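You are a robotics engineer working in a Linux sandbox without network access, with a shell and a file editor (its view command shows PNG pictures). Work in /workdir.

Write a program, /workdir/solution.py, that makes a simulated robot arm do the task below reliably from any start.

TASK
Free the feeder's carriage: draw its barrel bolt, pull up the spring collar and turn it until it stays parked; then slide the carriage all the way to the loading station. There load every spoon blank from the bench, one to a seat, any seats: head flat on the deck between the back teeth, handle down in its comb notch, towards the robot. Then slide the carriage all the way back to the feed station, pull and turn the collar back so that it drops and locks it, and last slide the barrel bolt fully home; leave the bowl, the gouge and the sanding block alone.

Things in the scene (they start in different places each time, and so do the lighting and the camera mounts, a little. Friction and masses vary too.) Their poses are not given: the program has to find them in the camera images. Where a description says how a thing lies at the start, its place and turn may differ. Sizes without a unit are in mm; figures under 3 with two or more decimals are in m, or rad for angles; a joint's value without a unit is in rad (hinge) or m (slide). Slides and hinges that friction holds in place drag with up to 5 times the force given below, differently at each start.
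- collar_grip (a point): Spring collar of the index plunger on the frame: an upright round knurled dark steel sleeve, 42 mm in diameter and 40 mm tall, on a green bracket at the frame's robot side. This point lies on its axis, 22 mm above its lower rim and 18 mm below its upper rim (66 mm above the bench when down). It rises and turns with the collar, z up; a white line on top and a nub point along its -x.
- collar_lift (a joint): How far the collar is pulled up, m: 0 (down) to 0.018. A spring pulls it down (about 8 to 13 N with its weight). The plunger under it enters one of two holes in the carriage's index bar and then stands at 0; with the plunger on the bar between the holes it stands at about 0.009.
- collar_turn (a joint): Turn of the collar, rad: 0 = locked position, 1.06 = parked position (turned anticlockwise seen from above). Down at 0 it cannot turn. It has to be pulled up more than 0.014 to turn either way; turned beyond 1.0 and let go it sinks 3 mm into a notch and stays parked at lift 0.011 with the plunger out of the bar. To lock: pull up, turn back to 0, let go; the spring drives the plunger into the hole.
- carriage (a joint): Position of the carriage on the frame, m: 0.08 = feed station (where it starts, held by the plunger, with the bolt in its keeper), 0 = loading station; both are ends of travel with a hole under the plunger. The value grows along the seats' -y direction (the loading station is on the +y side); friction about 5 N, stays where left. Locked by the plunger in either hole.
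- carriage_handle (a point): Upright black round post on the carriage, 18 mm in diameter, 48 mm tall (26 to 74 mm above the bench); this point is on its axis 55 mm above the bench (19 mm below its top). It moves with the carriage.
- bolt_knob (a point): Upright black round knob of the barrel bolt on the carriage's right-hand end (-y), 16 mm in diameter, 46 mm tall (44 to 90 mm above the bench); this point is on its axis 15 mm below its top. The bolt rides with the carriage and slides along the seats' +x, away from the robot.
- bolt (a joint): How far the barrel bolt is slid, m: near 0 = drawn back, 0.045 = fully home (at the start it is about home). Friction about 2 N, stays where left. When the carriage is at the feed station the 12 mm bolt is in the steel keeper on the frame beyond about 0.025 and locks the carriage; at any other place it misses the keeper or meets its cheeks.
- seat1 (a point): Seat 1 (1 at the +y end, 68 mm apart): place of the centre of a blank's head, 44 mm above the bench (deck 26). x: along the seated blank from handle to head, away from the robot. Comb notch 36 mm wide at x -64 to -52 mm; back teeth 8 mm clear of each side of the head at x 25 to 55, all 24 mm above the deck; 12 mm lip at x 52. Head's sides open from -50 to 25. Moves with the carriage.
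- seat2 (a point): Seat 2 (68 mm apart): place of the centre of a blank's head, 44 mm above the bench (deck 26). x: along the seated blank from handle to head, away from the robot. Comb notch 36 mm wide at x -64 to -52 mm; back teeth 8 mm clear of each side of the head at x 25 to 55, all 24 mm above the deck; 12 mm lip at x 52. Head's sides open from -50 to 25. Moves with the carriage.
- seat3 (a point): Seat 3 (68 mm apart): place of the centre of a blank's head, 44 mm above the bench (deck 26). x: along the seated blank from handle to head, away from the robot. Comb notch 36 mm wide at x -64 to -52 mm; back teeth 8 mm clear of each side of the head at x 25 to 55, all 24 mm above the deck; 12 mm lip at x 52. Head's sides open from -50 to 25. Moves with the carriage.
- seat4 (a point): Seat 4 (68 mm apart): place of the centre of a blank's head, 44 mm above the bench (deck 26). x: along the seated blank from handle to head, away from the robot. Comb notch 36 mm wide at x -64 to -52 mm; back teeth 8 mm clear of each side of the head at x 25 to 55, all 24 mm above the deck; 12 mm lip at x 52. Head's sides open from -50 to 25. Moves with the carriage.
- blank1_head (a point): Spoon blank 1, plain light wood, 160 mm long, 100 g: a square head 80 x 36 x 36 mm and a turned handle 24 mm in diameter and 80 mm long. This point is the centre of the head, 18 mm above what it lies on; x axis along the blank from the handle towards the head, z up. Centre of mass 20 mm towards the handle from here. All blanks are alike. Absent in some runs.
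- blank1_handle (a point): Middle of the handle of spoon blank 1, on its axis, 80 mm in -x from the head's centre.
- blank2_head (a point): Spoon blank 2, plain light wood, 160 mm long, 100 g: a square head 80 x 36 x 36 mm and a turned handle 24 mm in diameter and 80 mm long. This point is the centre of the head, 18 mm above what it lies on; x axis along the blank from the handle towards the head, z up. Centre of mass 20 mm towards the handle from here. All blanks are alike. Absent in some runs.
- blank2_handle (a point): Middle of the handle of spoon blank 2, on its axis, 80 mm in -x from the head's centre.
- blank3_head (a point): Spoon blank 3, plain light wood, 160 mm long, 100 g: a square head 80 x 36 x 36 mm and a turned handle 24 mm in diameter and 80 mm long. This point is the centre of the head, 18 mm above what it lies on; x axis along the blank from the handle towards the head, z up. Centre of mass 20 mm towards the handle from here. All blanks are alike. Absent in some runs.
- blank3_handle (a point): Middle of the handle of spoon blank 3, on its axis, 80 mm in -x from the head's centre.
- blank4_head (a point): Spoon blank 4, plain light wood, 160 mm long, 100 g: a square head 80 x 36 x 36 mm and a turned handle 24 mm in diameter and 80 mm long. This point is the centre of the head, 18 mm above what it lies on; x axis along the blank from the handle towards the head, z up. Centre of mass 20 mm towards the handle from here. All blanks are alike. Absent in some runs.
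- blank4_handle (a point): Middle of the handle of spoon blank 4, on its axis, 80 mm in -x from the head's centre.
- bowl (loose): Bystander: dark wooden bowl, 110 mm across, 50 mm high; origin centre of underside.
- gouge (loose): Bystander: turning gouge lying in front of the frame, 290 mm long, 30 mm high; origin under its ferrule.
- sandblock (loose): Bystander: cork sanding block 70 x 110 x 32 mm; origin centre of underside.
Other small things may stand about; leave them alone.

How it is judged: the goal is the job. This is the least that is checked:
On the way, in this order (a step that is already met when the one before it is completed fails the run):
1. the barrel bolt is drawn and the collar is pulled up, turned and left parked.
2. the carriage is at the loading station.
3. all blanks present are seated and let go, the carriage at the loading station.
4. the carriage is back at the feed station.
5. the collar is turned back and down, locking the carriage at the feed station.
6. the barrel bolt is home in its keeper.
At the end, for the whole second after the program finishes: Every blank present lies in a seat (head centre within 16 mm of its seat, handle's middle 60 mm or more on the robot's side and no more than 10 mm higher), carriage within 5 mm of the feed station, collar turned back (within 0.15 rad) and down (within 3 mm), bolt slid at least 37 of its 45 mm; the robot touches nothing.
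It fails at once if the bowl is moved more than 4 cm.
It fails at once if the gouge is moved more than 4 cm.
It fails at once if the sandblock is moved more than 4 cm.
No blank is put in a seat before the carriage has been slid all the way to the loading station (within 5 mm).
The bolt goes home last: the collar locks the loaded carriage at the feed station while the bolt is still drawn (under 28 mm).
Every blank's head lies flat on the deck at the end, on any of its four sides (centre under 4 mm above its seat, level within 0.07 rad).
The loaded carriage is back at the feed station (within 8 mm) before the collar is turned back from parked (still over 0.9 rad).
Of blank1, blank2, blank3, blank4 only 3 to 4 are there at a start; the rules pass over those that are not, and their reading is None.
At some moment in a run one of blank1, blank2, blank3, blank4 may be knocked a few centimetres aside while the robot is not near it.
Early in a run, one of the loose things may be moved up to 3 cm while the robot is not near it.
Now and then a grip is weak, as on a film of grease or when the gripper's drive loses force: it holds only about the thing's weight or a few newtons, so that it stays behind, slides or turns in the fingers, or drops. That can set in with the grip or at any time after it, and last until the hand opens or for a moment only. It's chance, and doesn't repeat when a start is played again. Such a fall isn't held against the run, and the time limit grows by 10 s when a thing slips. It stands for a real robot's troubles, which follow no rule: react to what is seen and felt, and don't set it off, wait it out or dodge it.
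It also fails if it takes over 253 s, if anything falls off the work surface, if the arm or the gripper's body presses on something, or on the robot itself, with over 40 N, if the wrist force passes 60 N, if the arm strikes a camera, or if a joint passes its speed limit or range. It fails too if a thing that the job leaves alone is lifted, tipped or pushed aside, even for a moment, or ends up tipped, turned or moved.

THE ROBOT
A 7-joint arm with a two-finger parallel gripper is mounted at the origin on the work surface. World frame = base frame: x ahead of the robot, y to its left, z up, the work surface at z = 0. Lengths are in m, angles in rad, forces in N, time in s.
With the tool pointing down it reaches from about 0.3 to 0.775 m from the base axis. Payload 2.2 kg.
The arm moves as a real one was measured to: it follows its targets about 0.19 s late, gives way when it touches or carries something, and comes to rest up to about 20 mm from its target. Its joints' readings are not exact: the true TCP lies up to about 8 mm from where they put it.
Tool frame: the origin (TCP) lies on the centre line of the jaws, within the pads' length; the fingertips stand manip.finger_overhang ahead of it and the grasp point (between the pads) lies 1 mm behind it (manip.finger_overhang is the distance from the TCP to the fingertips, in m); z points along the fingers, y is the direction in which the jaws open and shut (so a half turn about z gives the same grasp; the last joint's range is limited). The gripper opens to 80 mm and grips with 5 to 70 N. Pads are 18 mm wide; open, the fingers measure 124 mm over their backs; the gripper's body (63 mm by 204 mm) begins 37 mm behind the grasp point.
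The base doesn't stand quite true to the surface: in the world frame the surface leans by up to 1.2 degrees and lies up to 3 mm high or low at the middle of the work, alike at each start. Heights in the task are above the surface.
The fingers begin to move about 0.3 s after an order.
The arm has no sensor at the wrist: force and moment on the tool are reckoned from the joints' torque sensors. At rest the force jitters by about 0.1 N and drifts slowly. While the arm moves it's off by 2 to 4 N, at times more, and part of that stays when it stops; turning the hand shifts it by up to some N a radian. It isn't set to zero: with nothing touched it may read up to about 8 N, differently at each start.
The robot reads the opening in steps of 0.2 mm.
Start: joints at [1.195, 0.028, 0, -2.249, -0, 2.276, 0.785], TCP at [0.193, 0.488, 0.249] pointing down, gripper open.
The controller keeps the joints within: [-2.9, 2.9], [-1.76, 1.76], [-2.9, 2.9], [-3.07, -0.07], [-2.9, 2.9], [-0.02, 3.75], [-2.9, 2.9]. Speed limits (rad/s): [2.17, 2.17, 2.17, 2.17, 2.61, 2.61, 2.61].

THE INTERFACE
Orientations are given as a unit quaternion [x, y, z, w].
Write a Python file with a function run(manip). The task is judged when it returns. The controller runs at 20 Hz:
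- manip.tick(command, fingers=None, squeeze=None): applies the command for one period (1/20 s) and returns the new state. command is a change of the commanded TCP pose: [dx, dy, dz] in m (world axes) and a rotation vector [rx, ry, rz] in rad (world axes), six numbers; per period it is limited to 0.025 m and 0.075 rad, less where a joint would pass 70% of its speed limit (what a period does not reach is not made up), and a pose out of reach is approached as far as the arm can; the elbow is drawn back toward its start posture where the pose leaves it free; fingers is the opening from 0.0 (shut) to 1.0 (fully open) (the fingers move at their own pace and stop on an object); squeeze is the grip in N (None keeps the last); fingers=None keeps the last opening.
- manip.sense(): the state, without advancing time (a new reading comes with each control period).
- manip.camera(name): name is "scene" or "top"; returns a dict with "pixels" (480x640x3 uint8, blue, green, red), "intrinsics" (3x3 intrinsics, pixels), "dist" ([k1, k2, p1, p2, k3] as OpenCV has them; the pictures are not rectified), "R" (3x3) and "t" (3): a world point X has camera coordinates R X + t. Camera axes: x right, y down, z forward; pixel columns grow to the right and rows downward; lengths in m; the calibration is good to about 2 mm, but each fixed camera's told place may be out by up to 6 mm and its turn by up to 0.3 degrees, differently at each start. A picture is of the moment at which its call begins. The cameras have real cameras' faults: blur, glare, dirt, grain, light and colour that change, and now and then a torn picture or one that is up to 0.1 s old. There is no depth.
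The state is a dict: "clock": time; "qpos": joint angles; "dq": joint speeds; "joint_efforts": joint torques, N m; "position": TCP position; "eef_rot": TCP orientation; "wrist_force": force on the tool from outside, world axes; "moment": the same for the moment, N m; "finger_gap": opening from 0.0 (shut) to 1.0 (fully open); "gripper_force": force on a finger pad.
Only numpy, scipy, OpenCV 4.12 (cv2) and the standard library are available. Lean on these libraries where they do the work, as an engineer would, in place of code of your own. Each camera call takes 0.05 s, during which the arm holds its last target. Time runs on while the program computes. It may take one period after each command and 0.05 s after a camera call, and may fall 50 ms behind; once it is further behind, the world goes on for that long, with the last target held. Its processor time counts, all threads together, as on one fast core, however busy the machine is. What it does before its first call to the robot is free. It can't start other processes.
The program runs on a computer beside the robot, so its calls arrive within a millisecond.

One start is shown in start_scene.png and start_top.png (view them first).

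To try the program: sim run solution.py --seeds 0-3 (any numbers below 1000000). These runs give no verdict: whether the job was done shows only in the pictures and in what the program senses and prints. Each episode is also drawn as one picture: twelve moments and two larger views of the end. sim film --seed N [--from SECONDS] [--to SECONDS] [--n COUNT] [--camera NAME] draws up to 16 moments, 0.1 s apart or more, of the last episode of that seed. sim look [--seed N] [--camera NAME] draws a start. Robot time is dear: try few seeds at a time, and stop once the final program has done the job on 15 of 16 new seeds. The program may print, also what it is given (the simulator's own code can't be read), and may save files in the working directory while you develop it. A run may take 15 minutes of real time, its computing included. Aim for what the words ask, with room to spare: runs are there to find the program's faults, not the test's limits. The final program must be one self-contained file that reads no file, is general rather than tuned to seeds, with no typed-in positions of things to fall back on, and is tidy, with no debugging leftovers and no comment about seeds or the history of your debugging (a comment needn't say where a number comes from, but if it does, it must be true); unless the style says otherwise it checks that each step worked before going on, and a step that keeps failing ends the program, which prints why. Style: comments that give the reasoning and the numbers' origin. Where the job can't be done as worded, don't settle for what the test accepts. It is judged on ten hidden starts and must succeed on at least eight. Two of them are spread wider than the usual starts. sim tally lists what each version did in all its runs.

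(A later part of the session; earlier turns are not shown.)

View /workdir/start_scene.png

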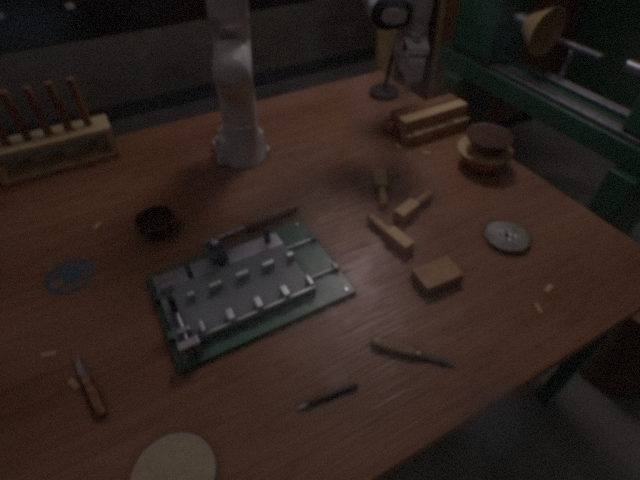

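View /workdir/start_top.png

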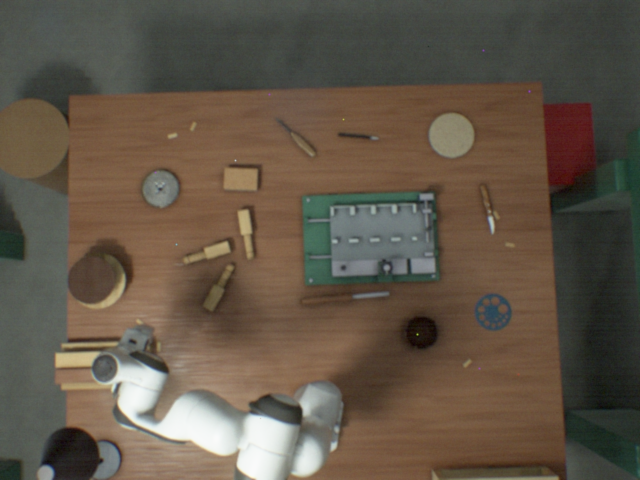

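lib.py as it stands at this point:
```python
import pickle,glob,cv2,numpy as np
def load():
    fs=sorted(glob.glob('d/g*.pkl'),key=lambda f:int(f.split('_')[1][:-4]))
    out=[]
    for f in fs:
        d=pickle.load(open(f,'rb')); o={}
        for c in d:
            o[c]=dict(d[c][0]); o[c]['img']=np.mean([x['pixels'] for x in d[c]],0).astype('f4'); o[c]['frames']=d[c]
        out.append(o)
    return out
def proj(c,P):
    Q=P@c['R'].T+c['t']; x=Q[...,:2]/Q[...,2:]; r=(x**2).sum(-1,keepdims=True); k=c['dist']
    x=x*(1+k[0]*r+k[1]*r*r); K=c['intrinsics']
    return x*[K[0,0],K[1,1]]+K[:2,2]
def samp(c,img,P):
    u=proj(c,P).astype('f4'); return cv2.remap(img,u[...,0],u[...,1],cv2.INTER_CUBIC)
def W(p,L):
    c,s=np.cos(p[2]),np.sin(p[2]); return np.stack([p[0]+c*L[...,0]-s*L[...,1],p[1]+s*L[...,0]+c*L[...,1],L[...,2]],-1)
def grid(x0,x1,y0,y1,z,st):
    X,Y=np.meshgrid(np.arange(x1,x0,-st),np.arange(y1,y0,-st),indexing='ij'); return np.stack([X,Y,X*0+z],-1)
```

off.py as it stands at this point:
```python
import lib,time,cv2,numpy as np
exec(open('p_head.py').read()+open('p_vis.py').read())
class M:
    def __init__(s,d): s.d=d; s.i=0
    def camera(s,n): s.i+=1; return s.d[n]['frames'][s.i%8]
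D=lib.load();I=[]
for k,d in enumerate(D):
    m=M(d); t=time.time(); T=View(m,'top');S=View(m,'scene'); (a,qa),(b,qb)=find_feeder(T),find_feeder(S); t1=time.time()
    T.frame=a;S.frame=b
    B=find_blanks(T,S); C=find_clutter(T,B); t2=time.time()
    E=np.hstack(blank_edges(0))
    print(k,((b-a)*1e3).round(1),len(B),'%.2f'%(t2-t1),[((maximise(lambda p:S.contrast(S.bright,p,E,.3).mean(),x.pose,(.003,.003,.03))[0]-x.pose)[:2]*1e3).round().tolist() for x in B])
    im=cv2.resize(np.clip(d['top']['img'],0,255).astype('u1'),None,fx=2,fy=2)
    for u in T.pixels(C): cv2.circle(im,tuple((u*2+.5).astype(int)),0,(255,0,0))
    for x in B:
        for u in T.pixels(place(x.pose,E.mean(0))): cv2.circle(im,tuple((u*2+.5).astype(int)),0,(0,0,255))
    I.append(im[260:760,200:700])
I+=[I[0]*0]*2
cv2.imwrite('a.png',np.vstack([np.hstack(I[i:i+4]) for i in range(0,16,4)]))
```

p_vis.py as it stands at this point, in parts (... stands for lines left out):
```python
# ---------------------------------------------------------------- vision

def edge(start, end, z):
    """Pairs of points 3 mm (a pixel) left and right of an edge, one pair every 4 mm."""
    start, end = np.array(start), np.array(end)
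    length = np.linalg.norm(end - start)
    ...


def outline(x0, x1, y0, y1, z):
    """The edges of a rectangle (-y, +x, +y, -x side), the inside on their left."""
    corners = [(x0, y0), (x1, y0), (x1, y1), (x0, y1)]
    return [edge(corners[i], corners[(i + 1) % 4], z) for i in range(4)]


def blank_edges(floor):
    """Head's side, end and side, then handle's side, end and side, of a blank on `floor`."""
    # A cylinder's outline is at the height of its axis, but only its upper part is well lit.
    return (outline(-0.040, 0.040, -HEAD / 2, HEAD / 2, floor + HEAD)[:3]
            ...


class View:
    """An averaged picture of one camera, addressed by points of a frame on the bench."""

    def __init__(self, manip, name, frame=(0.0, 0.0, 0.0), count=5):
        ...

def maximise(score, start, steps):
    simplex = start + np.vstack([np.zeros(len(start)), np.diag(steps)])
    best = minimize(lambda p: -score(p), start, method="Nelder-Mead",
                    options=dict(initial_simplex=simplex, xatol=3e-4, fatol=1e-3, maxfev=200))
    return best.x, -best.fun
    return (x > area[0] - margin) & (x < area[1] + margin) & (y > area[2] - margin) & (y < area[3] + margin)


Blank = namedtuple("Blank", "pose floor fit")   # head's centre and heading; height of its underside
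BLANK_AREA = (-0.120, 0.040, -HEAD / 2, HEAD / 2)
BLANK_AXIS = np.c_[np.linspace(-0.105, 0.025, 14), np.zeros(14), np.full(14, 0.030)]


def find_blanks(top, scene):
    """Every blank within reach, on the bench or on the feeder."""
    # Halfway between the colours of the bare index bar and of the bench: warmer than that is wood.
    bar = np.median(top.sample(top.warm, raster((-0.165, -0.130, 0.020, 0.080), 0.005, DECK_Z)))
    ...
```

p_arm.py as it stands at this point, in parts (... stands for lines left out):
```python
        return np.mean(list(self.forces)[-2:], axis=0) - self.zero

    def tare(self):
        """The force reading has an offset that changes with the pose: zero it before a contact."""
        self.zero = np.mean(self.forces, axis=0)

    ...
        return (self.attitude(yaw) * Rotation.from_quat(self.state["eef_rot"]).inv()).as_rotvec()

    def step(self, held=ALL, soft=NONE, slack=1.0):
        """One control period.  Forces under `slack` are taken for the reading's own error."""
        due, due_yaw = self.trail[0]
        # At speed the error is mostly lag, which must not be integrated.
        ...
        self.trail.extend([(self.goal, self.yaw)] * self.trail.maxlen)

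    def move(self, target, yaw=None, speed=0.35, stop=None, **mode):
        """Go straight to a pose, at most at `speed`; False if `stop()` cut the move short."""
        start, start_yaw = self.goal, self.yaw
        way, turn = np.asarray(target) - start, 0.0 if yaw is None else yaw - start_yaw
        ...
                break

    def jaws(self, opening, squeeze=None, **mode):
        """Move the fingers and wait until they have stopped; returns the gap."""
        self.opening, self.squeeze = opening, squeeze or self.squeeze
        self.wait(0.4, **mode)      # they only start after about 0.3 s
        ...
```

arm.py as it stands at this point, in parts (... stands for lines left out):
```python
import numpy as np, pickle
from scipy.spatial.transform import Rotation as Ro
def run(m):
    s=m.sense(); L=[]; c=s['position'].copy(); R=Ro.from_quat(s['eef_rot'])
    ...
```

```bash
cd /workdir; cat > p_vis.py <<'E'

# ---------------------------------------------------------------- vision
#
# The pictures are too coarse and too unevenly lit for thresholds, so every thing is
# found by its shape: a list of edges, along each of which the inside must be lighter
# (or greener, or warmer) than the outside.

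def edge(start, end, z):
    """Pairs of points 3 mm (a pixel) left and right of an edge, one pair every 4 mm."""
    start, end = np.array(start), np.array(end)
    length = np.linalg.norm(end - start)
    count = max(2, round(length / 0.004))
    along = start + np.outer((np.arange(count) + 0.5) / count, end - start)
    left = np.array([start[1] - end[1], end[0] - start[0]]) * 0.003 / length
    return np.stack([np.c_[along + side * left, np.full(count, z)] for side in (1, -1)])


def outline(x0, x1, y0, y1, z):
    """The edges of a rectangle (-y, +x, +y, -x side), the inside on their left."""
    corners = [(x0, y0), (x1, y0), (x1, y1), (x0, y1)]
    return [edge(corners[i], corners[(i + 1) % 4], z) for i in range(4)]


def blank_shape(floor):
    """Head's side, end and side, then handle's side, end and side, of a blank on `floor`."""
    # Only the upper part of the round handle is well lit, so it looks a little narrower and higher.
    handle = outline(-0.120, -0.044, -0.011, 0.011, floor + 0.022)
    return outline(-0.040, 0.040, -HEAD / 2, HEAD / 2, floor + HEAD)[:3] + handle[2:] + handle[:1]


PLATE_SHAPE = outline(*PLATE, PLATE_Z)
TEETH_SHAPE = [e for y in (-0.068, 0.0, 0.068)     # the three full back teeth and comb teeth
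               for e in (outline(0.025, 0.055, y - 0.008, y + 0.008, TEETH_Z)
                         + outline(-0.064, -0.052, y - 0.016, y + 0.016, TEETH_Z))]


def raster(area, step, z):
    x, y = np.meshgrid(np.arange(area[0], area[1] + 1e-6, step), np.arange(area[2], area[3] + 1e-6, step))
    return np.dstack([x, y, np.full_like(x, z)])


def lies_in(area, points):
    x, y = np.asarray(points)[..., 0], np.asarray(points)[..., 1]
    return (x > area[0]) & (x < area[1]) & (y > area[2]) & (y < area[3])


def maximise(score, start):
    """The pose near `start` with the best score, and that score."""
    simplex = start + np.vstack([np.zeros(3), np.diag([0.003, 0.003, 0.02])])
    best = minimize(lambda p: -score(p), start, method="Nelder-Mead",
                    options=dict(initial_simplex=simplex, xatol=5e-4, fatol=1e-3, maxfev=200))
    return best.x, -best.fun


class View:
    """An averaged picture of one camera, addressed by points of a frame on the bench."""

    def __init__(self, manip, name, frame=(0.0, 0.0, 0.0), count=5):
        shots = [manip.camera(name) for _ in range(count)]
        self.lens, self.frame = shots[0], np.array(frame)
        self.turn = self.lens["R"] @ BENCH_LEAN.as_matrix()
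        self.offset = self.lens["R"] @ BENCH_ORIGIN + self.lens["t"]
        picture = np.mean([shot["pixels"] for shot in shots], axis=0, dtype=np.float32)
        # Differences of logarithms do not depend on the strength of the light.
        blue, green, red = cv2.split(np.log(cv2.GaussianBlur(picture, (0, 0), 0.6) + 8))
        self.channels = dict(bright=green,              # blanks against the bench, teeth against the deck
                             green=green - red,         # the base plate against the bench
                             cold=blue - red,           # metal against wood
                             wood=green + red - blue)   # blanks against the feeder and the bench alike

    def pixels(self, points):
        ray = place(self.frame, points) @ self.turn.T + self.offset
        xy = ray[..., :2] / ray[..., 2:]
        r2 = (xy ** 2).sum(-1, keepdims=True)
        k1, k2, _, _, k3 = self.lens["dist"]    # both lenses have radial distortion only
        xy = xy * (1 + r2 * (k1 + r2 * (k2 + r2 * k3)))
        return xy * np.diag(self.lens["intrinsics"])[:2] + self.lens["intrinsics"][:2, 2]

    def sample(self, channel, points):
        uv = self.pixels(points)
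        return map_coordinates(self.channels[channel], [uv[..., 1], uv[..., 0]], order=1, mode="nearest")

    def fit(self, channel, shape, pose, scale=0.3):
        """Mean contrast (-1 to 1) along the edges; it saturates near `scale`, so no spot dominates."""
        inside, outside = self.sample(channel, place(pose, np.hstack(shape)))
        return np.tanh((inside - outside) / scale).mean()

    def refine(self, channel, shape, pose):
        return maximise(lambda p: self.fit(channel, shape, p), pose)

    def search(self, channel, shape, area, yaws, step=0.003):
        """Rough poses of a shape in an area, best first; its weakest edge counts for a third."""
        grid = raster(area, step, np.hstack(shape)[..., 2].mean())
        picture = self.sample(channel, grid)
        rows, cols = picture.shape
        size = int(np.hypot(rows, cols))
        best, best_yaw = np.zeros_like(picture), np.zeros_like(picture)
        for yaw in yaws:
            # In a picture turned by the yaw, every edge runs along a row or a column.
            turn = cv2.getRotationMatrix2D((cols / 2, rows / 2), np.degrees(yaw), 1)
            turn[:, 2] += ((size - cols) / 2, (size - rows) / 2)
            turned = cv2.warpAffine(picture, turn, (size, size), borderMode=cv2.BORDER_REPLICATE)
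            rise = [np.tanh((np.roll(turned, -2, axis) - np.roll(turned, 2, axis)) / 0.15) for axis in (1, 0)]
            parts = []
            for inside, outside in shape:
                inward = (inside - outside)[0]
                axis = np.argmax(np.abs(inward))
                col, row = np.round((inside + outside).mean(axis=0)[:2] / 2 / step).astype(int)
                cells = int(np.linalg.norm(inside[-1] - inside[0]) / step) | 1
                mean = cv2.blur(rise[axis], (cells, 1) if axis else (1, cells))
                parts.append(np.roll(mean if inward[axis] > 0 else -mean, (-row, -col), axis=(0, 1)))
            score = (2 * sum(parts) / len(parts) + np.minimum.reduce(parts)) / 3
            score = cv2.warpAffine(score, turn, (cols, rows), flags=cv2.INTER_LINEAR | cv2.WARP_INVERSE_MAP)
            best_yaw[score > best] = yaw
            best = np.maximum(best, score)
        peaks = np.argwhere((best == cv2.dilate(best, np.ones((9, 9)))) & (best > 0.3))
        return [np.r_[grid[r, c, :2], best_yaw[r, c]] for r, c in sorted(peaks, key=lambda p: -best[tuple(p)])[:24]]


def fit_feeder(view, rough):
    """Fit the plate's outline, then also the white teeth, which are what a blank must meet."""
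    pose, _ = view.refine("green", PLATE_SHAPE, rough)
    return maximise(lambda p: view.fit("green", PLATE_SHAPE, p) + view.fit("bright", TEETH_SHAPE, p), pose)[0]


def find_feeder(top, scene):
    """The feeder's pose as each camera sees it; the two differ by their calibration errors."""
    for rough in top.search("green", PLATE_SHAPE, (0.10, 1.05, -0.75, 0.60), np.arange(-0.6, 0.61, 0.04), 0.005)[:3]:
        above = fit_feeder(top, rough)
        if top.fit("green", PLATE_SHAPE, above, 0.1) > 0.7:
            starts = above + raster((-0.02, 0.02, -0.02, 0.02), 0.005, 0.0).reshape(-1, 3)
            return above, fit_feeder(scene, max(starts, key=lambda p: scene.fit("green", PLATE_SHAPE, p)))
    raise Failure("the feeder is not to be seen")


def carriage_shift(top):
    """How far the carriage is from the feed station, by its teeth and its deck's +y edge."""
    rim = [edge((x - 0.035, DECK[3]), (x, DECK[3]), DECK_Z) for x in (-0.005, -0.125)]   # green beyond it
    return max(np.arange(-0.010, TRAVEL + 0.006, 0.0005),
               key=lambda s: top.fit("green", rim, (0, s, 0)) + top.fit("bright", TEETH_SHAPE, (0, s, 0)))


Blank = namedtuple("Blank", "pose floor fit")   # head's centre and heading; height of its underside
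BLANK_AXIS = np.c_[np.linspace(-0.105, 0.025, 14), np.zeros(14), np.full(14, 0.030)]


def find_blanks(top, scene):
    """Every blank within reach, on the bench or on the feeder."""
    # Halfway between the colours of the index bar and of the bench: colder than that is not wood.
    wood_limit = np.mean([np.median(top.sample("cold", raster(area, 0.005, z))) for area, z in
                          (((-0.165, -0.130, 0.020, 0.080), DECK_Z), ((-0.3, 0.2, 0.25, 0.6), 0.0))])
    searches = (("bright", (-0.50, 0.35, -0.35, 0.90), (0.0,)),
                ("wood", (-0.32, 0.22, -0.33, 0.36), (PLATE_Z, DECK_Z, 0.038, TEETH_Z)))
    found = []
    for channel, area, floors in searches:
        for pose in top.search(channel, blank_shape(np.mean(floors)), area, np.radians(range(-180, 180, 6))):
            on_feeder = lies_in(PLATE, place(pose, BLANK_AXIS)).any()
            if on_feeder != (channel == "wood") or not 0.28 < np.hypot(*place(top.frame, pose[:2])) < 0.82:
                continue
            if on_feeder and np.median(top.sample("cold", place(pose, BLANK_AXIS + UP * DECK_Z))) > wood_limit:
                continue
            guesses = []
            for floor in floors:
                pose, fit = top.refine(channel, blank_shape(floor), pose)
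                guesses.append(Blank(pose, floor, fit))
            # Only the oblique camera can tell at which height it lies.
            blank = max(guesses, key=lambda b: scene.fit(channel, blank_shape(b.floor), b.pose))
            # A blank shows all its edges; one taken end for end lacks at least one of the sides.
            parts = np.array([top.fit(channel, [e], blank.pose, 0.1) for e in blank_shape(blank.floor)])
            if parts.mean() > 0.72 and parts[[0, 2, 3, 5]].min() > 0.5:
                found.append(blank)
    blanks = []
    for blank in sorted(found, key=lambda b: -b.fit):
        axis = place(blank.pose, BLANK_AXIS)
        if all(lies_in((-0.12, 0.04, -0.018, 0.018), place(inverse(b.pose), axis)).mean() < 0.4 for b in blanks):
            blanks.append(blank)
    return blanks


def solid(x0, x1, y0, y1, z):
    """Points that cover the top of a box."""
    x, y = np.meshgrid(*(np.linspace(a, b, int((b - a) / 0.008) + 2) for a, b in ((x0, x1), (y0, y1))))
    return np.c_[x.ravel(), y.ravel(), np.full(x.size, z)]


def find_bystanders(top):
    """Points on the sanding block and the gouge, the two that lie where the fingers pick."""
    # The gouge's handle looks like the bench, so it is found by its blade (about 105 x 16 mm)
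    # and taken to go on for its full length to either side.
    things = (("bright", (-0.035, 0.035, -0.055, 0.055, 0.032), (-0.035, 0.035, -0.055, 0.055, 0.032),
               (-0.35, 0.40, PLATE[3], 0.85), np.radians(range(-90, 90, 6))),
              ("cold", (-0.008, 0.008, -0.052, 0.052, 0.015), (-0.016, 0.016, -0.240, 0.240, 0.030),
               (-0.42, PLATE[0] - 0.005, -0.25, 0.35), np.radians(range(-30, 31, 3))))
    points = [np.empty((0, 3))]
    for channel, seen, whole, area, yaws in things:
        shape = outline(*seen)
        poses = [top.refine(channel, shape, rough)[0] for rough in top.search(channel, shape, area, yaws)[:3]]
        if poses:
            points.append(place(max(poses, key=lambda p: top.fit(channel, shape, p, 0.1)), solid(*whole)))
    return np.vstack(points)
E
cat > p_arm.py <<'E'

# ---------------------------------------------------------------- arm

DT = 0.05
ALL, LEVEL, NONE = np.eye(3), np.diag([1.0, 1.0, 0.0]), np.zeros((3, 3))


class Arm:
    """The downward-pointing hand, in the feeder frame.  At yaw 0 the jaws open along y.

    The arm behaves like a spring of about 0.55 N/mm towards its command, and friction
    leaves it up to 8 mm short.  So the command is `goal` plus a `trim`, which a PID loop
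    adjusts along the `held` axes; along the others the arm is left to yield to contacts.
    """

    def __init__(self, manip, frame):
        self.manip, self.state = manip, manip.sense()
        self.axes = BENCH_LEAN * Rotation.from_euler("z", frame[2])
        self.origin = BENCH_ORIGIN + BENCH_LEAN.apply([frame[0], frame[1], 0.0])
        self.sent_position, self.sent_rotation = self.position, self.rotation
        self.yaw = np.arctan2(*self.rotation.apply(X)[1::-1])
        self.trim, self.turn_trim, self.zero = np.zeros((3, 3))
        self.forces = deque([self.state["wrist_force"]], maxlen=3)
        self.opening, self.squeeze = JAW_MAX, 40.0
        self.rebase()

    def from_world(self, point):
        return self.axes.apply(point - self.origin, inverse=True)

    @property
    def position(self):
        return self.from_world(self.state["position"])

    @property
    def rotation(self):
        return self.axes.inv() * Rotation.from_quat(self.state["eef_rot"])

    @property
    def gap(self):
        return self.state["finger_gap"] * JAW_MAX

    @property
    def force(self):
        """The median of three readings, which drops the spike of an impact."""
        return self.axes.apply(np.median(self.forces, axis=0) - self.zero, inverse=True)

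    def tare(self):
        """The force reading has an offset that changes with the pose: zero it before a contact."""
        self.zero = np.mean(self.forces, axis=0)

    def rebase(self):
        """Take the hand's actual place as the goal, which also ends any pushing."""
        self.goal = self.position
        self.trail = deque([(self.goal, self.yaw)], maxlen=4)   # the arm is about 4 periods late
        self.errors = deque([np.zeros(3)] * 3, maxlen=3)

    def shift_frame(self, shift):
        """The feeder has turned out to be `shift` away from where it was thought to be."""
        self.origin = self.origin + self.axes.apply(shift)
        self.sent_position = self.sent_position - shift
        self.rebase()

    @staticmethod
    def attitude(yaw):
        return Rotation.from_euler("xz", (np.pi, yaw))

    def turn_error(self, yaw):
        return (self.attitude(yaw) * self.rotation.inv()).as_rotvec()

    def step(self, held=ALL):
        """One control period."""
        due, due_yaw = self.trail[0]
        self.errors.append(due - self.position)
        before, last, error = self.errors
        # At speed the error is mostly lag, which must not be integrated.
        calm = 1 / (1 + (np.linalg.norm(self.goal - due) / 0.03 + abs(self.yaw - due_yaw) / 0.15) ** 2)
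        # Round the base axis there is little friction to damp the loop: it rings at a
        # proportional gain of 1, so it gets 0.3 where the other directions get 0.8.
        round_base = np.cross(UP, self.position - self.from_world(np.zeros(3)))
        gain = 0.8 * ALL - 0.5 * np.outer(round_base, round_base) / (round_base @ round_base)
        self.trim = self.trim + held @ (0.18 * calm * np.clip(error, -0.01, 0.01)
                                        + gain @ (error - last + 2 * (error - 2 * last + before)))
        if held is ALL:
            self.turn_trim = self.turn_trim + 0.1 * calm * np.clip(self.turn_error(due_yaw), -0.04, 0.04)

        # Stay inside the controller's limits per period, since it drops any excess.
        shift = self.goal + self.trim - self.sent_position
        shift *= 0.0245 / max(0.0245, np.linalg.norm(shift))
        turn = (Rotation.from_rotvec(self.turn_trim) * self.attitude(self.yaw) * self.sent_rotation.inv()).as_rotvec()
        turn *= 0.074 / max(0.074, np.linalg.norm(turn))
        self.state = self.manip.tick(self.axes.apply([shift, turn]).ravel(), self.opening / JAW_MAX, self.squeeze)
        self.sent_position = self.sent_position + shift
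        self.sent_rotation = Rotation.from_rotvec(turn) * self.sent_rotation
        self.trail.append((self.goal, self.yaw))
        self.forces.append(self.state["wrist_force"])

    def wait(self, seconds, held=ALL):
        for _ in range(round(seconds / DT)):
            self.step(held)

    def move(self, target, yaw=None, speed=0.4, stop=lambda: False):
        """Go straight to a pose, at most at `speed`; False if `stop()` cut the move short."""
        start, start_yaw = self.goal, self.yaw
        way, turn = np.asarray(target) - start, 0.0 if yaw is None else yaw - start_yaw
        length = np.linalg.norm(way)
        # The smooth-step profile peaks at 1.5 times its mean speed; 1 m/s^2 and 1.2 rad/s at most.
        seconds = max(1.5 * length / speed, np.sqrt(6 * length / 1.0), 1.5 * abs(turn) / 1.2, 0.1)
        for t in np.linspace(0, 1, int(np.ceil(seconds / DT)) + 1)[1:]:
            share = t * t * (3 - 2 * t)
            self.goal, self.yaw = start + share * way, start_yaw + share * turn
            self.step()
            if stop():
                return False
        return True

    def settle(self, within=0.0015, stop=lambda: False):
        """Give the trim up to 1.5 s to bring the hand onto its goal; False if `stop()` cut that short."""
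        good = 0
        for _ in range(round(1.5 / DT)):
            self.step()
            if stop():
                return False
            there = (np.abs(self.goal - self.position).max() < within
                     and np.linalg.norm(self.turn_error(self.yaw)) < 0.02)
            good = good + 1 if there else 0
            if good == 3:
                break
        return True

    def push(self, direction, reach, speed, limit, held=NONE, stop=lambda: False):
        """Advance until the opposing force passes `limit` (True), or for `reach` or to `stop()` (False)."""
        start = self.position
        # The command has to lead the hand by as much as the arm yields under that force.
        for _ in range(int((reach + limit / 400 + 0.03) / (speed * DT))):
            if -self.force @ direction > limit:
                return True
            if (self.position - start) @ direction >= reach or stop():
                break
            self.goal = self.goal + direction * speed * DT
            self.step(held)
        return False

    def twist(self, way, reach, limit):
        """Turn the hand (`way` is 1 or -1) until a stop resists with `limit` N m; False if none does."""
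        start, zero = self.yaw, self.state["moment"][2]
        while abs(self.yaw - start) < reach + 0.4:
            if way * (zero - self.state["moment"][2]) > limit:
                # Keep leaning on the stop, but lightly.
                self.yaw += way * 0.04 - self.turn_error(self.yaw)[2]
                return True
            self.yaw += way * DT * (0.9 if abs(self.yaw - start) < reach - 0.1 else 0.3)
            self.step(NONE)
        return False

    def jaws(self, opening, squeeze=None, held=NONE):
        """Move the fingers and wait until they have stopped; returns the gap."""
        self.opening, self.squeeze = opening, squeeze or self.squeeze
        self.wait(0.4, held)    # they only start after about 0.3 s
        gaps = deque([self.gap], maxlen=4)
        for _ in range(round(2.0 / DT)):
            self.step(held)
            gaps.append(self.gap)
            if len(gaps) == gaps.maxlen and np.ptp(gaps) < 0.0003:
                break
        self.rebase()
        return self.gap
E
cat > p_job.py <<'E'

# ---------------------------------------------------------------- choosing a grasp

# What the hand can meet on the feeder with the carriage at the loading station.
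LOADING = np.array([0.0, TRAVEL, 0.0])
FEEDER_POINTS = np.vstack(
    [solid(*PLATE, PLATE_Z), solid(*DECK, DECK_Z) + LOADING,
     solid(-0.021, 0.021, -0.021, 0.021, 0.101) + np.r_[COLLAR, 0],
     solid(-0.009, 0.009, -0.009, 0.009, 0.074) + np.r_[POST, 0] + LOADING,
     solid(-0.008, 0.008, -0.008, 0.008, 0.090) + np.r_[KNOB, 0] + LOADING - BOLT_TRAVEL * X]
    + [solid(x0, x1, y - half, y + half, TEETH_Z) + LOADING for y in np.arange(-2, 3) * 0.068
       for x0, x1, half in ((0.025, 0.055, 0.008), (-0.064, -0.052, 0.016))])

GRIP_Z = 0.019      # TCP above a blank's underside: the pads sit at the middle of the head
BALANCE = -0.020    # centre of mass: held here, even a weak grip has no moment to bear

Grasp = namedtuple("Grasp", "merit blank along opening")    # `along`: x on the blank


def blank_points(blank):
    return place(blank.pose, np.vstack([solid(-0.040, 0.040, -0.018, 0.018, blank.floor + HEAD),
                                        solid(-0.120, -0.040, -0.012, 0.012, blank.floor + 0.030)]))


def fits_seat(along):
    """Whether fingers that hold a blank here come down between the comb and the back teeth."""
    return -0.032 < along < 0.010


def plan_grasp(blank, obstacles, spoilt):
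    """The place on a blank and the opening that leave the hand the most room."""
    x, y, z = place(inverse(blank.pose), obstacles).T
    tips = blank.floor + GRIP_Z - 0.008
    options = []
    for along in (BALANCE, -0.030, -0.010, 0.0, 0.008, 0.028, -0.065, -0.085, -0.105):
        width = HEAD if along > -0.040 else HANDLE_WIDTH
        for play in (0.013, 0.009, 0.006):
            # Fingers and body as boxes: half length, half width, underside.
            room = play
            for length, breadth, under in ((0.011, width / 2 + play + 0.018, tips), (0.032, 0.102, tips + 0.046)):
                high = z > under - 0.004
                room = np.maximum(np.abs(x[high] - along) - length, np.abs(y[high]) - breadth).min(initial=room)
            # Room is what counts; then balance, being able to seat it at once, and not repeating a failure.
            spot = place(blank.pose, (along, 0.0))
            merit = (room - 0.1 * min(abs(along - BALANCE), 0.03) - 0.008 * (not fits_seat(along))
                     - 0.006 * sum(np.linalg.norm(spot - s) < 0.008 for s in spoilt))
            options.append(Grasp(merit, blank, along, width + 2 * play))
    return max(options, key=lambda g: g.merit)


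def free_spot(obstacles):
    """Where a blank can be laid on the bench beside the feeder, farthest from everything else."""
    return max(raster((-0.10, 0.0, 0.36, 0.52), 0.02, 0.0).reshape(-1, 3),
               key=lambda pose: cdist(place(pose, BLANK_AXIS)[:, :2], obstacles[:, :2]).min())


def seat_of(blank, shift):
    """The seat in which a blank lies well, or None; `shift` is the carriage's from the feed station."""
    # The head has 9 mm to the lip and 8 mm to the teeth, the handle 6 mm in its notch and
    # 7 mm to the collar's bracket.  A blank within these cannot be resting on any of them.
    head, neck = place(blank.pose, [(0.0, 0.0), (-0.058, 0.0)])
    for seat, y in enumerate(SEAT_Y):
        if -0.006 < head[0] < 0.007 and abs(head[1] - y - shift) < 0.008 and abs(neck[1] - y - shift) < 0.007:
            return seat if neck[0] < head[0] else None
    return None


# ---------------------------------------------------------------- the job

CLEAR_Z = 0.135                             # a carried blank passes 15 mm above the parked collar
LOOKOUT = np.array([0.12, 0.42, 0.24])      # world frame: from here the arm hides nothing that matters
TRIES = 4


class Job:
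    def __init__(self, manip):
        self.manip = manip
        self.frames = find_feeder(View(manip, "top"), View(manip, "scene"))
        self.frame = np.mean(self.frames, axis=0)
        self.count = min(len(find_blanks(*self.views())), len(SEAT_Y))
        self.arm = Arm(manip, self.frame)
        self.knob, self.post = KNOB, POST   # where the two are now

    def say(self, text):
        print(f"{self.manip.sense()['clock']:5.1f} s  {text}")

    def views(self, count=5):
        return [View(self.manip, name, frame, count) for name, frame in zip(("top", "scene"), self.frames)]

    def look(self, count=5):
        """Take the arm out of the cameras' way and take pictures."""
        self.rise()
        self.arm.move(self.arm.from_world(LOOKOUT), np.clip(self.arm.yaw, 0.6, 2.2), speed=0.45)
        self.arm.wait(0.2)
        return self.views(count)

    def rise(self, stop=lambda: False):
        arm = self.arm
        return arm.goal[2] > CLEAR_Z - 0.001 or arm.move(np.r_[arm.goal[:2], CLEAR_Z], stop=stop)

    def reach(self, xy, z, yaw, opening):
        """Bring the open fingers down around something; False if they are stopped on the way."""
        arm = self.arm
        if np.linalg.norm(arm.goal[:2] - xy) > 0.02:
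            self.rise()
            arm.opening = opening
            arm.move(np.r_[xy, CLEAR_Z], yaw)
        else:
            arm.jaws(opening, held=ALL)
            arm.move(np.r_[xy, arm.goal[2]], yaw)
        arm.settle(0.003)
        arm.tare()

        def blocked():
            return arm.force[2] > 7.0    # the reading is up to 4 N off while the arm moves

        if arm.move(np.r_[xy, z], speed=0.11, stop=blocked) and arm.settle(0.002, stop=blocked):
            arm.tare()
            return True
        arm.rebase()
        return False

    def grip(self, xy, z, yaw, opening, width, squeeze=60.0):
        """Take hold of a part of the feeder, which draws the hand onto its axis."""
        if not self.reach(xy, z, yaw, opening):
            self.rise()
            return False
        # The gap is wider if only one finger touches, and narrower if the pads' edges do.
        return 0.7 * width < self.arm.jaws(0.0, squeeze) < width + 0.002

    def find_by_touch(self):
        """Grip the collar from two sides: each grip tells where its axis is along the jaws."""
        arm = self.arm
        for yaw in (0.75, -0.75):     # nearly square to each other, and clear of the nub
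            for _ in range(TRIES):
                if self.grip(COLLAR, 0.070, yaw, JAW_MAX, COLLAR_WIDTH, squeeze=40.0):
                    break
            else:
                raise Failure("the collar is not where the cameras show it")
            jaw_axis = np.array([-np.sin(yaw), np.cos(yaw), 0.0])
            arm.shift_frame(jaw_axis * (jaw_axis[:2] @ (arm.position[:2] - COLLAR)))
        arm.jaws(JAW_MAX)

    def slide(self, name, xy, end, direction, z, width):
        """Push a knob at `xy` against its stop at `end`; returns where it is left."""
        arm = self.arm
        # The jaws open along the way, so the push does not rely on friction.
        yaw = -np.pi / 2 if direction[0] else 0.0
        opening = width + 0.030
        for _ in range(TRIES):
            stopped = False
            if self.grip(xy, z, yaw, opening, width):
                def loose():
                    return abs(arm.gap - width) > 0.004

                # Briskly to near the end, then gently until the force is well above the drag (25 N at most).
                stopped = arm.push(direction, (end - arm.position[:2]) @ direction[:2] - 0.012, 0.05, 38.0, stop=loose)
                drag = -arm.force @ direction
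                stopped = stopped or arm.push(direction, 0.020, 0.025, np.clip(drag + 8, 14, 38), stop=loose)
                arm.rebase()
                arm.goal = arm.goal + 0.008 * direction     # let go still leaning that way, not to drag it back
                arm.wait(0.2, NONE)
                xy = arm.position[:2]
            arm.jaws(opening)
            short = (end - xy) @ direction[:2]
            if stopped and abs(short) < 0.004:
                self.say(f"the {name} is at its stop")
                return xy
            self.say(f"the {name} is {short * 1000:.0f} mm short of its stop")
            opening = JAW_MAX
        raise Failure(f"the {name} does not reach its stop")

    def slide_bolt(self, home):
        self.knob = self.slide("bolt", self.knob, KNOB - (0 if home else BOLT_TRAVEL, 0),
                               X if home else -X, 0.075, KNOB_WIDTH)

    def slide_carriage(self, feed):
        self.post = self.slide("carriage", self.post, POST + (0, 0 if feed else TRAVEL),
                               -Y if feed else Y, 0.062, POST_WIDTH)

    def turn_collar(self, park):
        """Pull the collar up, turn it to a stop and lower it; how far it sinks tells its state."""
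        arm = self.arm
        # Either way the fingers start clear of the nub, wherever the collar stands.
        yaw, way, z, sink = (0.0, 1, 0.068, 0.007) if park else (0.55, -1, 0.077, 0.018)
        for _ in range(TRIES):
            sunk = None
            if self.grip(COLLAR, z, yaw, 0.066, COLLAR_WIDTH, squeeze=70.0):
                # 21 N is well over the spring's 13 N; the collar turns with under 0.2 N m.
                if arm.push(UP, 0.023, 0.04, 21.0) and arm.twist(way, 1.06, 0.8):
                    top = arm.position[2]
                    if arm.push(-UP, 0.022, 0.04, 3.0):
                        sunk = top - arm.position[2]
                arm.rebase()
            arm.jaws(0.066)
            if sunk is not None and abs(sunk - sink) < 0.0025:
                self.say("the collar is parked" if park else "the collar is down")
                return
            self.say("the collar slipped" if sunk is None else f"the collar sank {sunk * 1000:.0f} mm")
            if not park and sunk is not None and abs(sunk - 0.009) < 0.0015:
                self.slide_carriage(feed=True)      # the plunger stands on the bar, beside its hole
            z = 0.072
        raise Failure("the collar does not " + ("stay parked" if park else "lock"))

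    def pick_yaw(self, pose):
        """Hand yaw for picking a blank, and the yaw at which that blank then points along x."""
        def wrist(yaw, xy):     # the last joint's angle, which must stay within 2.9 rad
            return np.pi / 4 + np.arctan2(*place(self.frame, xy)[::-1]) - yaw - self.frame[2]

        options = [(pose[2] + k * np.pi, k % 2 * np.pi) for k in range(-2, 4)]
        options = [(pick, put) for pick, put in options
                   if abs(wrist(pick, pose[:2])) < 2.65 and abs(wrist(put, (0.0, -0.022))) < 2.85]
        if not options:
            raise Failure("the wrist cannot turn far enough for a blank")
        return min(options, key=lambda o: abs(o[0] - o[1]) + 0.3 * o[1])

    def lay(self, xy, floor, yaw):
        """Carry the held blank to `xy` and lower it towards `floor`; how far above it rests, None if lost."""
        arm = self.arm

        def lost():
            return arm.gap < 0.015

        if not (self.rise(lost) and arm.move(np.r_[xy, CLEAR_Z], yaw, stop=lost) and arm.settle(0.003, lost)):
            return None
        arm.tare()
        # Line up just above the teeth, then feel the way down.
        z = floor + GRIP_Z
        if arm.move(np.r_[xy, z + 0.036], speed=0.12, stop=lambda: arm.force[2] > 7.0):
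            arm.settle(0.0015, stop=lambda: arm.force[2] > 7.0)
            arm.push(-UP, 0.046, 0.03, 6.0, LEVEL, lost)
        arm.rebase()
        return None if lost() else arm.position[2] - z

    def carry(self, grasp, seat, spare):
        """Take a blank to a seat or, if that cannot be done in this grip, to the `spare` spot."""
        arm, blank = self.arm, grasp.blank
        pick, put = self.pick_yaw(blank.pose)
        z = blank.floor + GRIP_Z
        # A blank on the feeder may lie higher than it seemed; it is enough to reach its upper half.
        if not self.reach(place(blank.pose, (grasp.along, 0.0)), z, pick, grasp.opening):
            if arm.position[2] > z + 0.012:
                return "the fingers were stopped above the blank"
        gap = arm.jaws(0.0, 45.0)
        if not 0.020 < gap < 0.054:     # from the handle's width to the head's diagonal
            arm.jaws(grasp.opening)
            return "the grasp missed"
        # A higher or lower grip than planned shows again when the blank is put down.
        extra = arm.position[2] - z

        outcome = "blank laid aside for a better grip"
        if fits_seat(grasp.along) and abs(gap - HEAD) < 0.003:
            height = self.lay((grasp.along + 0.001, SEAT_Y[seat] + TRAVEL), DECK_Z + extra, put)
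            # On a tooth or the comb it stands 18 mm high or more; anything less the camera will judge.
            if height is None or height < 0.015:
                arm.jaws(HEAD + 0.012)
                return "the blank slipped from the fingers" if height is None else f"blank put in seat {seat + 1}"
            outcome = "the blank did not go into its seat and is laid aside"
        height = self.lay(place(spare, (grasp.along, 0.0)), extra, put)
        arm.jaws(grasp.opening)
        return "the blank slipped from the fingers" if height is None else outcome

    def load(self):
        """Look, move one blank, and look again, until the camera shows them all seated."""
        spoilt, doubts = [], 0
        for _ in range(3 * len(SEAT_Y)):
            top, scene = self.look(5 + 5 * doubts)
            if abs(carriage_shift(top) - TRAVEL) > 0.004:
                self.slide_carriage(feed=False)
                continue
            blanks = find_blanks(top, scene)
            self.count = min(max(self.count, len(blanks), 3), len(SEAT_Y))
            seats = [seat_of(blank, TRAVEL) for blank in blanks]
            loose = [blank for blank, seat in zip(blanks, seats) if seat is None]
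            if len(blanks) - len(loose) >= self.count:
                self.say(f"all {self.count} blanks are seated")
                return
            if not loose:
                doubts += 1
                if doubts == TRIES:
                    raise Failure(f"only {len(blanks)} of {self.count} blanks are to be seen")
                continue

            fixed = np.vstack([FEEDER_POINTS, find_bystanders(top)])

            def around(blank):
                return np.vstack([fixed] + [blank_points(b) for b in blanks if b is not blank])

            # One that lies astray on the feeder is in the others' way, so it goes first.
            grasp = max((plan_grasp(blank, around(blank), spoilt) for blank in loose),
                        key=lambda g: (g.blank.floor > 0, g.merit))
            spoilt.append(place(grasp.blank.pose, (grasp.along, 0.0)))
            # Far seats first, so that nothing is carried over a seated blank; with three blanks
            # seat 4, which is the tightest, stays empty.
            others = [b for b in blanks if b is not grasp.blank]
            free = [seat for seat in ((3, 2, 1, 0) if self.count == 4 else (2, 1, 0, 3))
                    if not any(lies_in((-0.12, 0.04, -0.03, 0.03),
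                                       place(b.pose, BLANK_AXIS) - (SEAT_Y[seat] + TRAVEL) * Y).any() for b in others)]
            self.say(self.carry(grasp, free[0] if free else None, free_spot(around(grasp.blank))))
        raise Failure("the blanks keep failing to go into their seats")

    def inspect(self):
        """A last look, which also takes the hand away from everything."""
        top, scene = self.look()
        shift = carriage_shift(top)
        seated = sum(seat_of(blank, shift) is not None for blank in find_blanks(top, scene))
        if abs(shift) > 0.004 or seated < self.count:
            raise Failure(f"at the end the carriage is {shift * 1000:.0f} mm from the feed station"
                          f" and {seated} of {self.count} blanks are seen seated")
        self.say(f"done: {seated} blanks loaded, carriage locked and bolted")


def run(manip):
    try:
        job = Job(manip)
        job.find_by_touch()
        job.slide_bolt(home=False)
        job.turn_collar(park=True)
        job.slide_carriage(feed=False)
        job.load()
        job.slide_carriage(feed=True)
        job.turn_collar(park=False)
        job.slide_bolt(home=True)
        job.inspect()
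    except Failure as failure:
        print(f"Stopped: {failure}.")
E
sed -i 's/^from scipy.spatial.transform/from scipy.spatial.distance import cdist\n&/' p_head.py
sed -i 's/if fits_seat(grasp.along) and abs/if seat is not None and fits_seat(grasp.along) and abs/' p_job.py
cat > off.py <<'E'
import lib,time,cv2,numpy as np
exec(open('p_head.py').read()+open('p_vis.py').read()+open('p_job.py').read())
class M:
    def __init__(s,d): s.d=d; s.i=0
    def camera(s,n): s.i+=1; return s.d[n]['frames'][s.i%8]
D=lib.load();I=[]
for k,d in enumerate(D):
    m=M(d); t=time.time(); T=View(m,'top');S=View(m,'scene'); a,b=find_feeder(T,S); t1=time.time()
    T.frame=a;S.frame=b
    B=find_blanks(T,S);t2=time.time(); C=find_bystanders(T); t3=time.time()
    E=np.hstack(blank_shape(0))
    G=[plan_grasp(x,np.vstack([FEEDER_POINTS,C]+[blank_points(y) for y in B if y is not x]),[]) for x in B]
    print(k,((b-a)*1e3).round(1),len(B),'%.2f %.2f %.2f %.2f'%(t1-t,t2-t1,t3-t2,time.time()-t3),carriage_shift(T).round(4),[np.round([g.merit*1e3,g.along*1e3,g.opening*1e3]).tolist() for g in G])
    im=cv2.resize(np.clip(d['top']['img'],0,255).astype('u1'),None,fx=2,fy=2)
    for u in T.pixels(C): cv2.circle(im,tuple((u*2+.5).astype(int)),0,(255,0,0))
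    for x in B:
        for u in T.pixels(place(x.pose,E.mean(0))): cv2.circle(im,tuple((u*2+.5).astype(int)),0,(0,0,255))
    I.append(im[260:700,300:800])
I+=[I[0]*0]*2
cv2.imwrite('a.png',np.vstack([np.hstack(I[i:i+4]) for i in range(0,16,4)]))
E
python3 off.py
```

View /workdir/a.png

```text
0 [-6.3 -1.7  0.6] 4 0.27 1.30 0.16 0.01 0.0 [[13.0, -20.0, 62.0], [13.0, -20.0, 62.0], [13.0, -20.0, 62.0], [13.0, -20.0, 62.0]]
1 [ 14.9 -15.3  -2.5] 4 0.15 0.93 0.16 0.01 -0.001 [[13.0, -20.0, 62.0], [13.0, -20.0, 62.0], [13.0, -20.0, 62.0], [13.0, -20.0, 62.0]]
2 [-2.1  0.2 -5.1] 4 0.20 0.95 0.22 0.01 0.0005 [[13.0, -20.0, 62.0], [13.0, -20.0, 62.0], [13.0, -20.0, 62.0], [13.0, -20.0, 62.0]]
3 [ 8.2  4.1 -6.6] 4 0.24 1.23 0.22 0.01 0.0 [[13.0, -20.0, 62.0], [11.0, -10.0, 62.0], [13.0, -20.0, 62.0], [13.0, -20.0, 62.0]]
4 [ 5.6 -1.   5.4] 3 0.24 1.26 0.25 0.01 -0.001 [[13.0, -20.0, 62.0], [13.0, -20.0, 62.0], [13.0, -20.0, 62.0]]
5 [ 6.8 -5.1  3.7] 3 0.25 1.22 0.23 0.01 -0.001 [[7.0, 0.0, 54.0], [13.0, -20.0, 62.0], [13.0, -20.0, 62.0]]
6 [ 7.6  4.4 -1.4] 3 0.26 1.43 0.25 0.01 0.0 [[13.0, -20.0, 62.0], [13.0, -20.0, 62.0], [13.0, -20.0, 62.0]]
7 [ 2.1  2.4 -7.5] 4 0.23 1.27 0.24 0.01 -0.0005 [[11.0, 0.0, 62.0], [12.0, -10.0, 62.0], [13.0, -20.0, 62.0], [13.0, -20.0, 62.0]]
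8 [14.9 -3.7 -2.6] 3 0.25 1.16 0.17 0.01 -0.0005 [[13.0, -20.0, 62.0], [13.0, -20.0, 62.0], [13.0, -20.0, 62.0]]
9 [-3.7  0.1  1.9] 4 0.18 1.12 0.20 0.01 0.0 [[6.0, 8.0, 54.0], [13.0, -20.0, 62.0], [13.0, -20.0, 62.0], [13.0, -20.0, 62.0]]
10 [9.8 1.  1. ] 4 0.15 1.11 0.24 0.01 -0.0005 [[13.0, -20.0, 62.0], [13.0, -20.0, 62.0], [12.0, -10.0, 62.0], [6.0, -20.0, 48.0]]
11 [10.4 -4.8 -0.8] 4 0.20 0.93 0.16 0.01 -0.0005 [[13.0, -20.0, 62.0], [13.0, -20.0, 62.0], [13.0, -20.0, 62.0], [13.0, -20.0, 62.0]]
12 [10.1 -8.   1.9] 4 0.19 1.10 0.22 0.01 0.0005 [[13.0, -20.0, 62.0], [13.0, -20.0, 62.0], [10.0, -30.0, 62.0], [13.0, -20.0, 62.0]]
13 [-1.7 -5.  -6.2] 3 0.21 0.90 0.23 0.01 0.0 [[13.0, -20.0, 62.0], [13.0, -20.0, 62.0], [11.0, 0.0, 62.0]]
```

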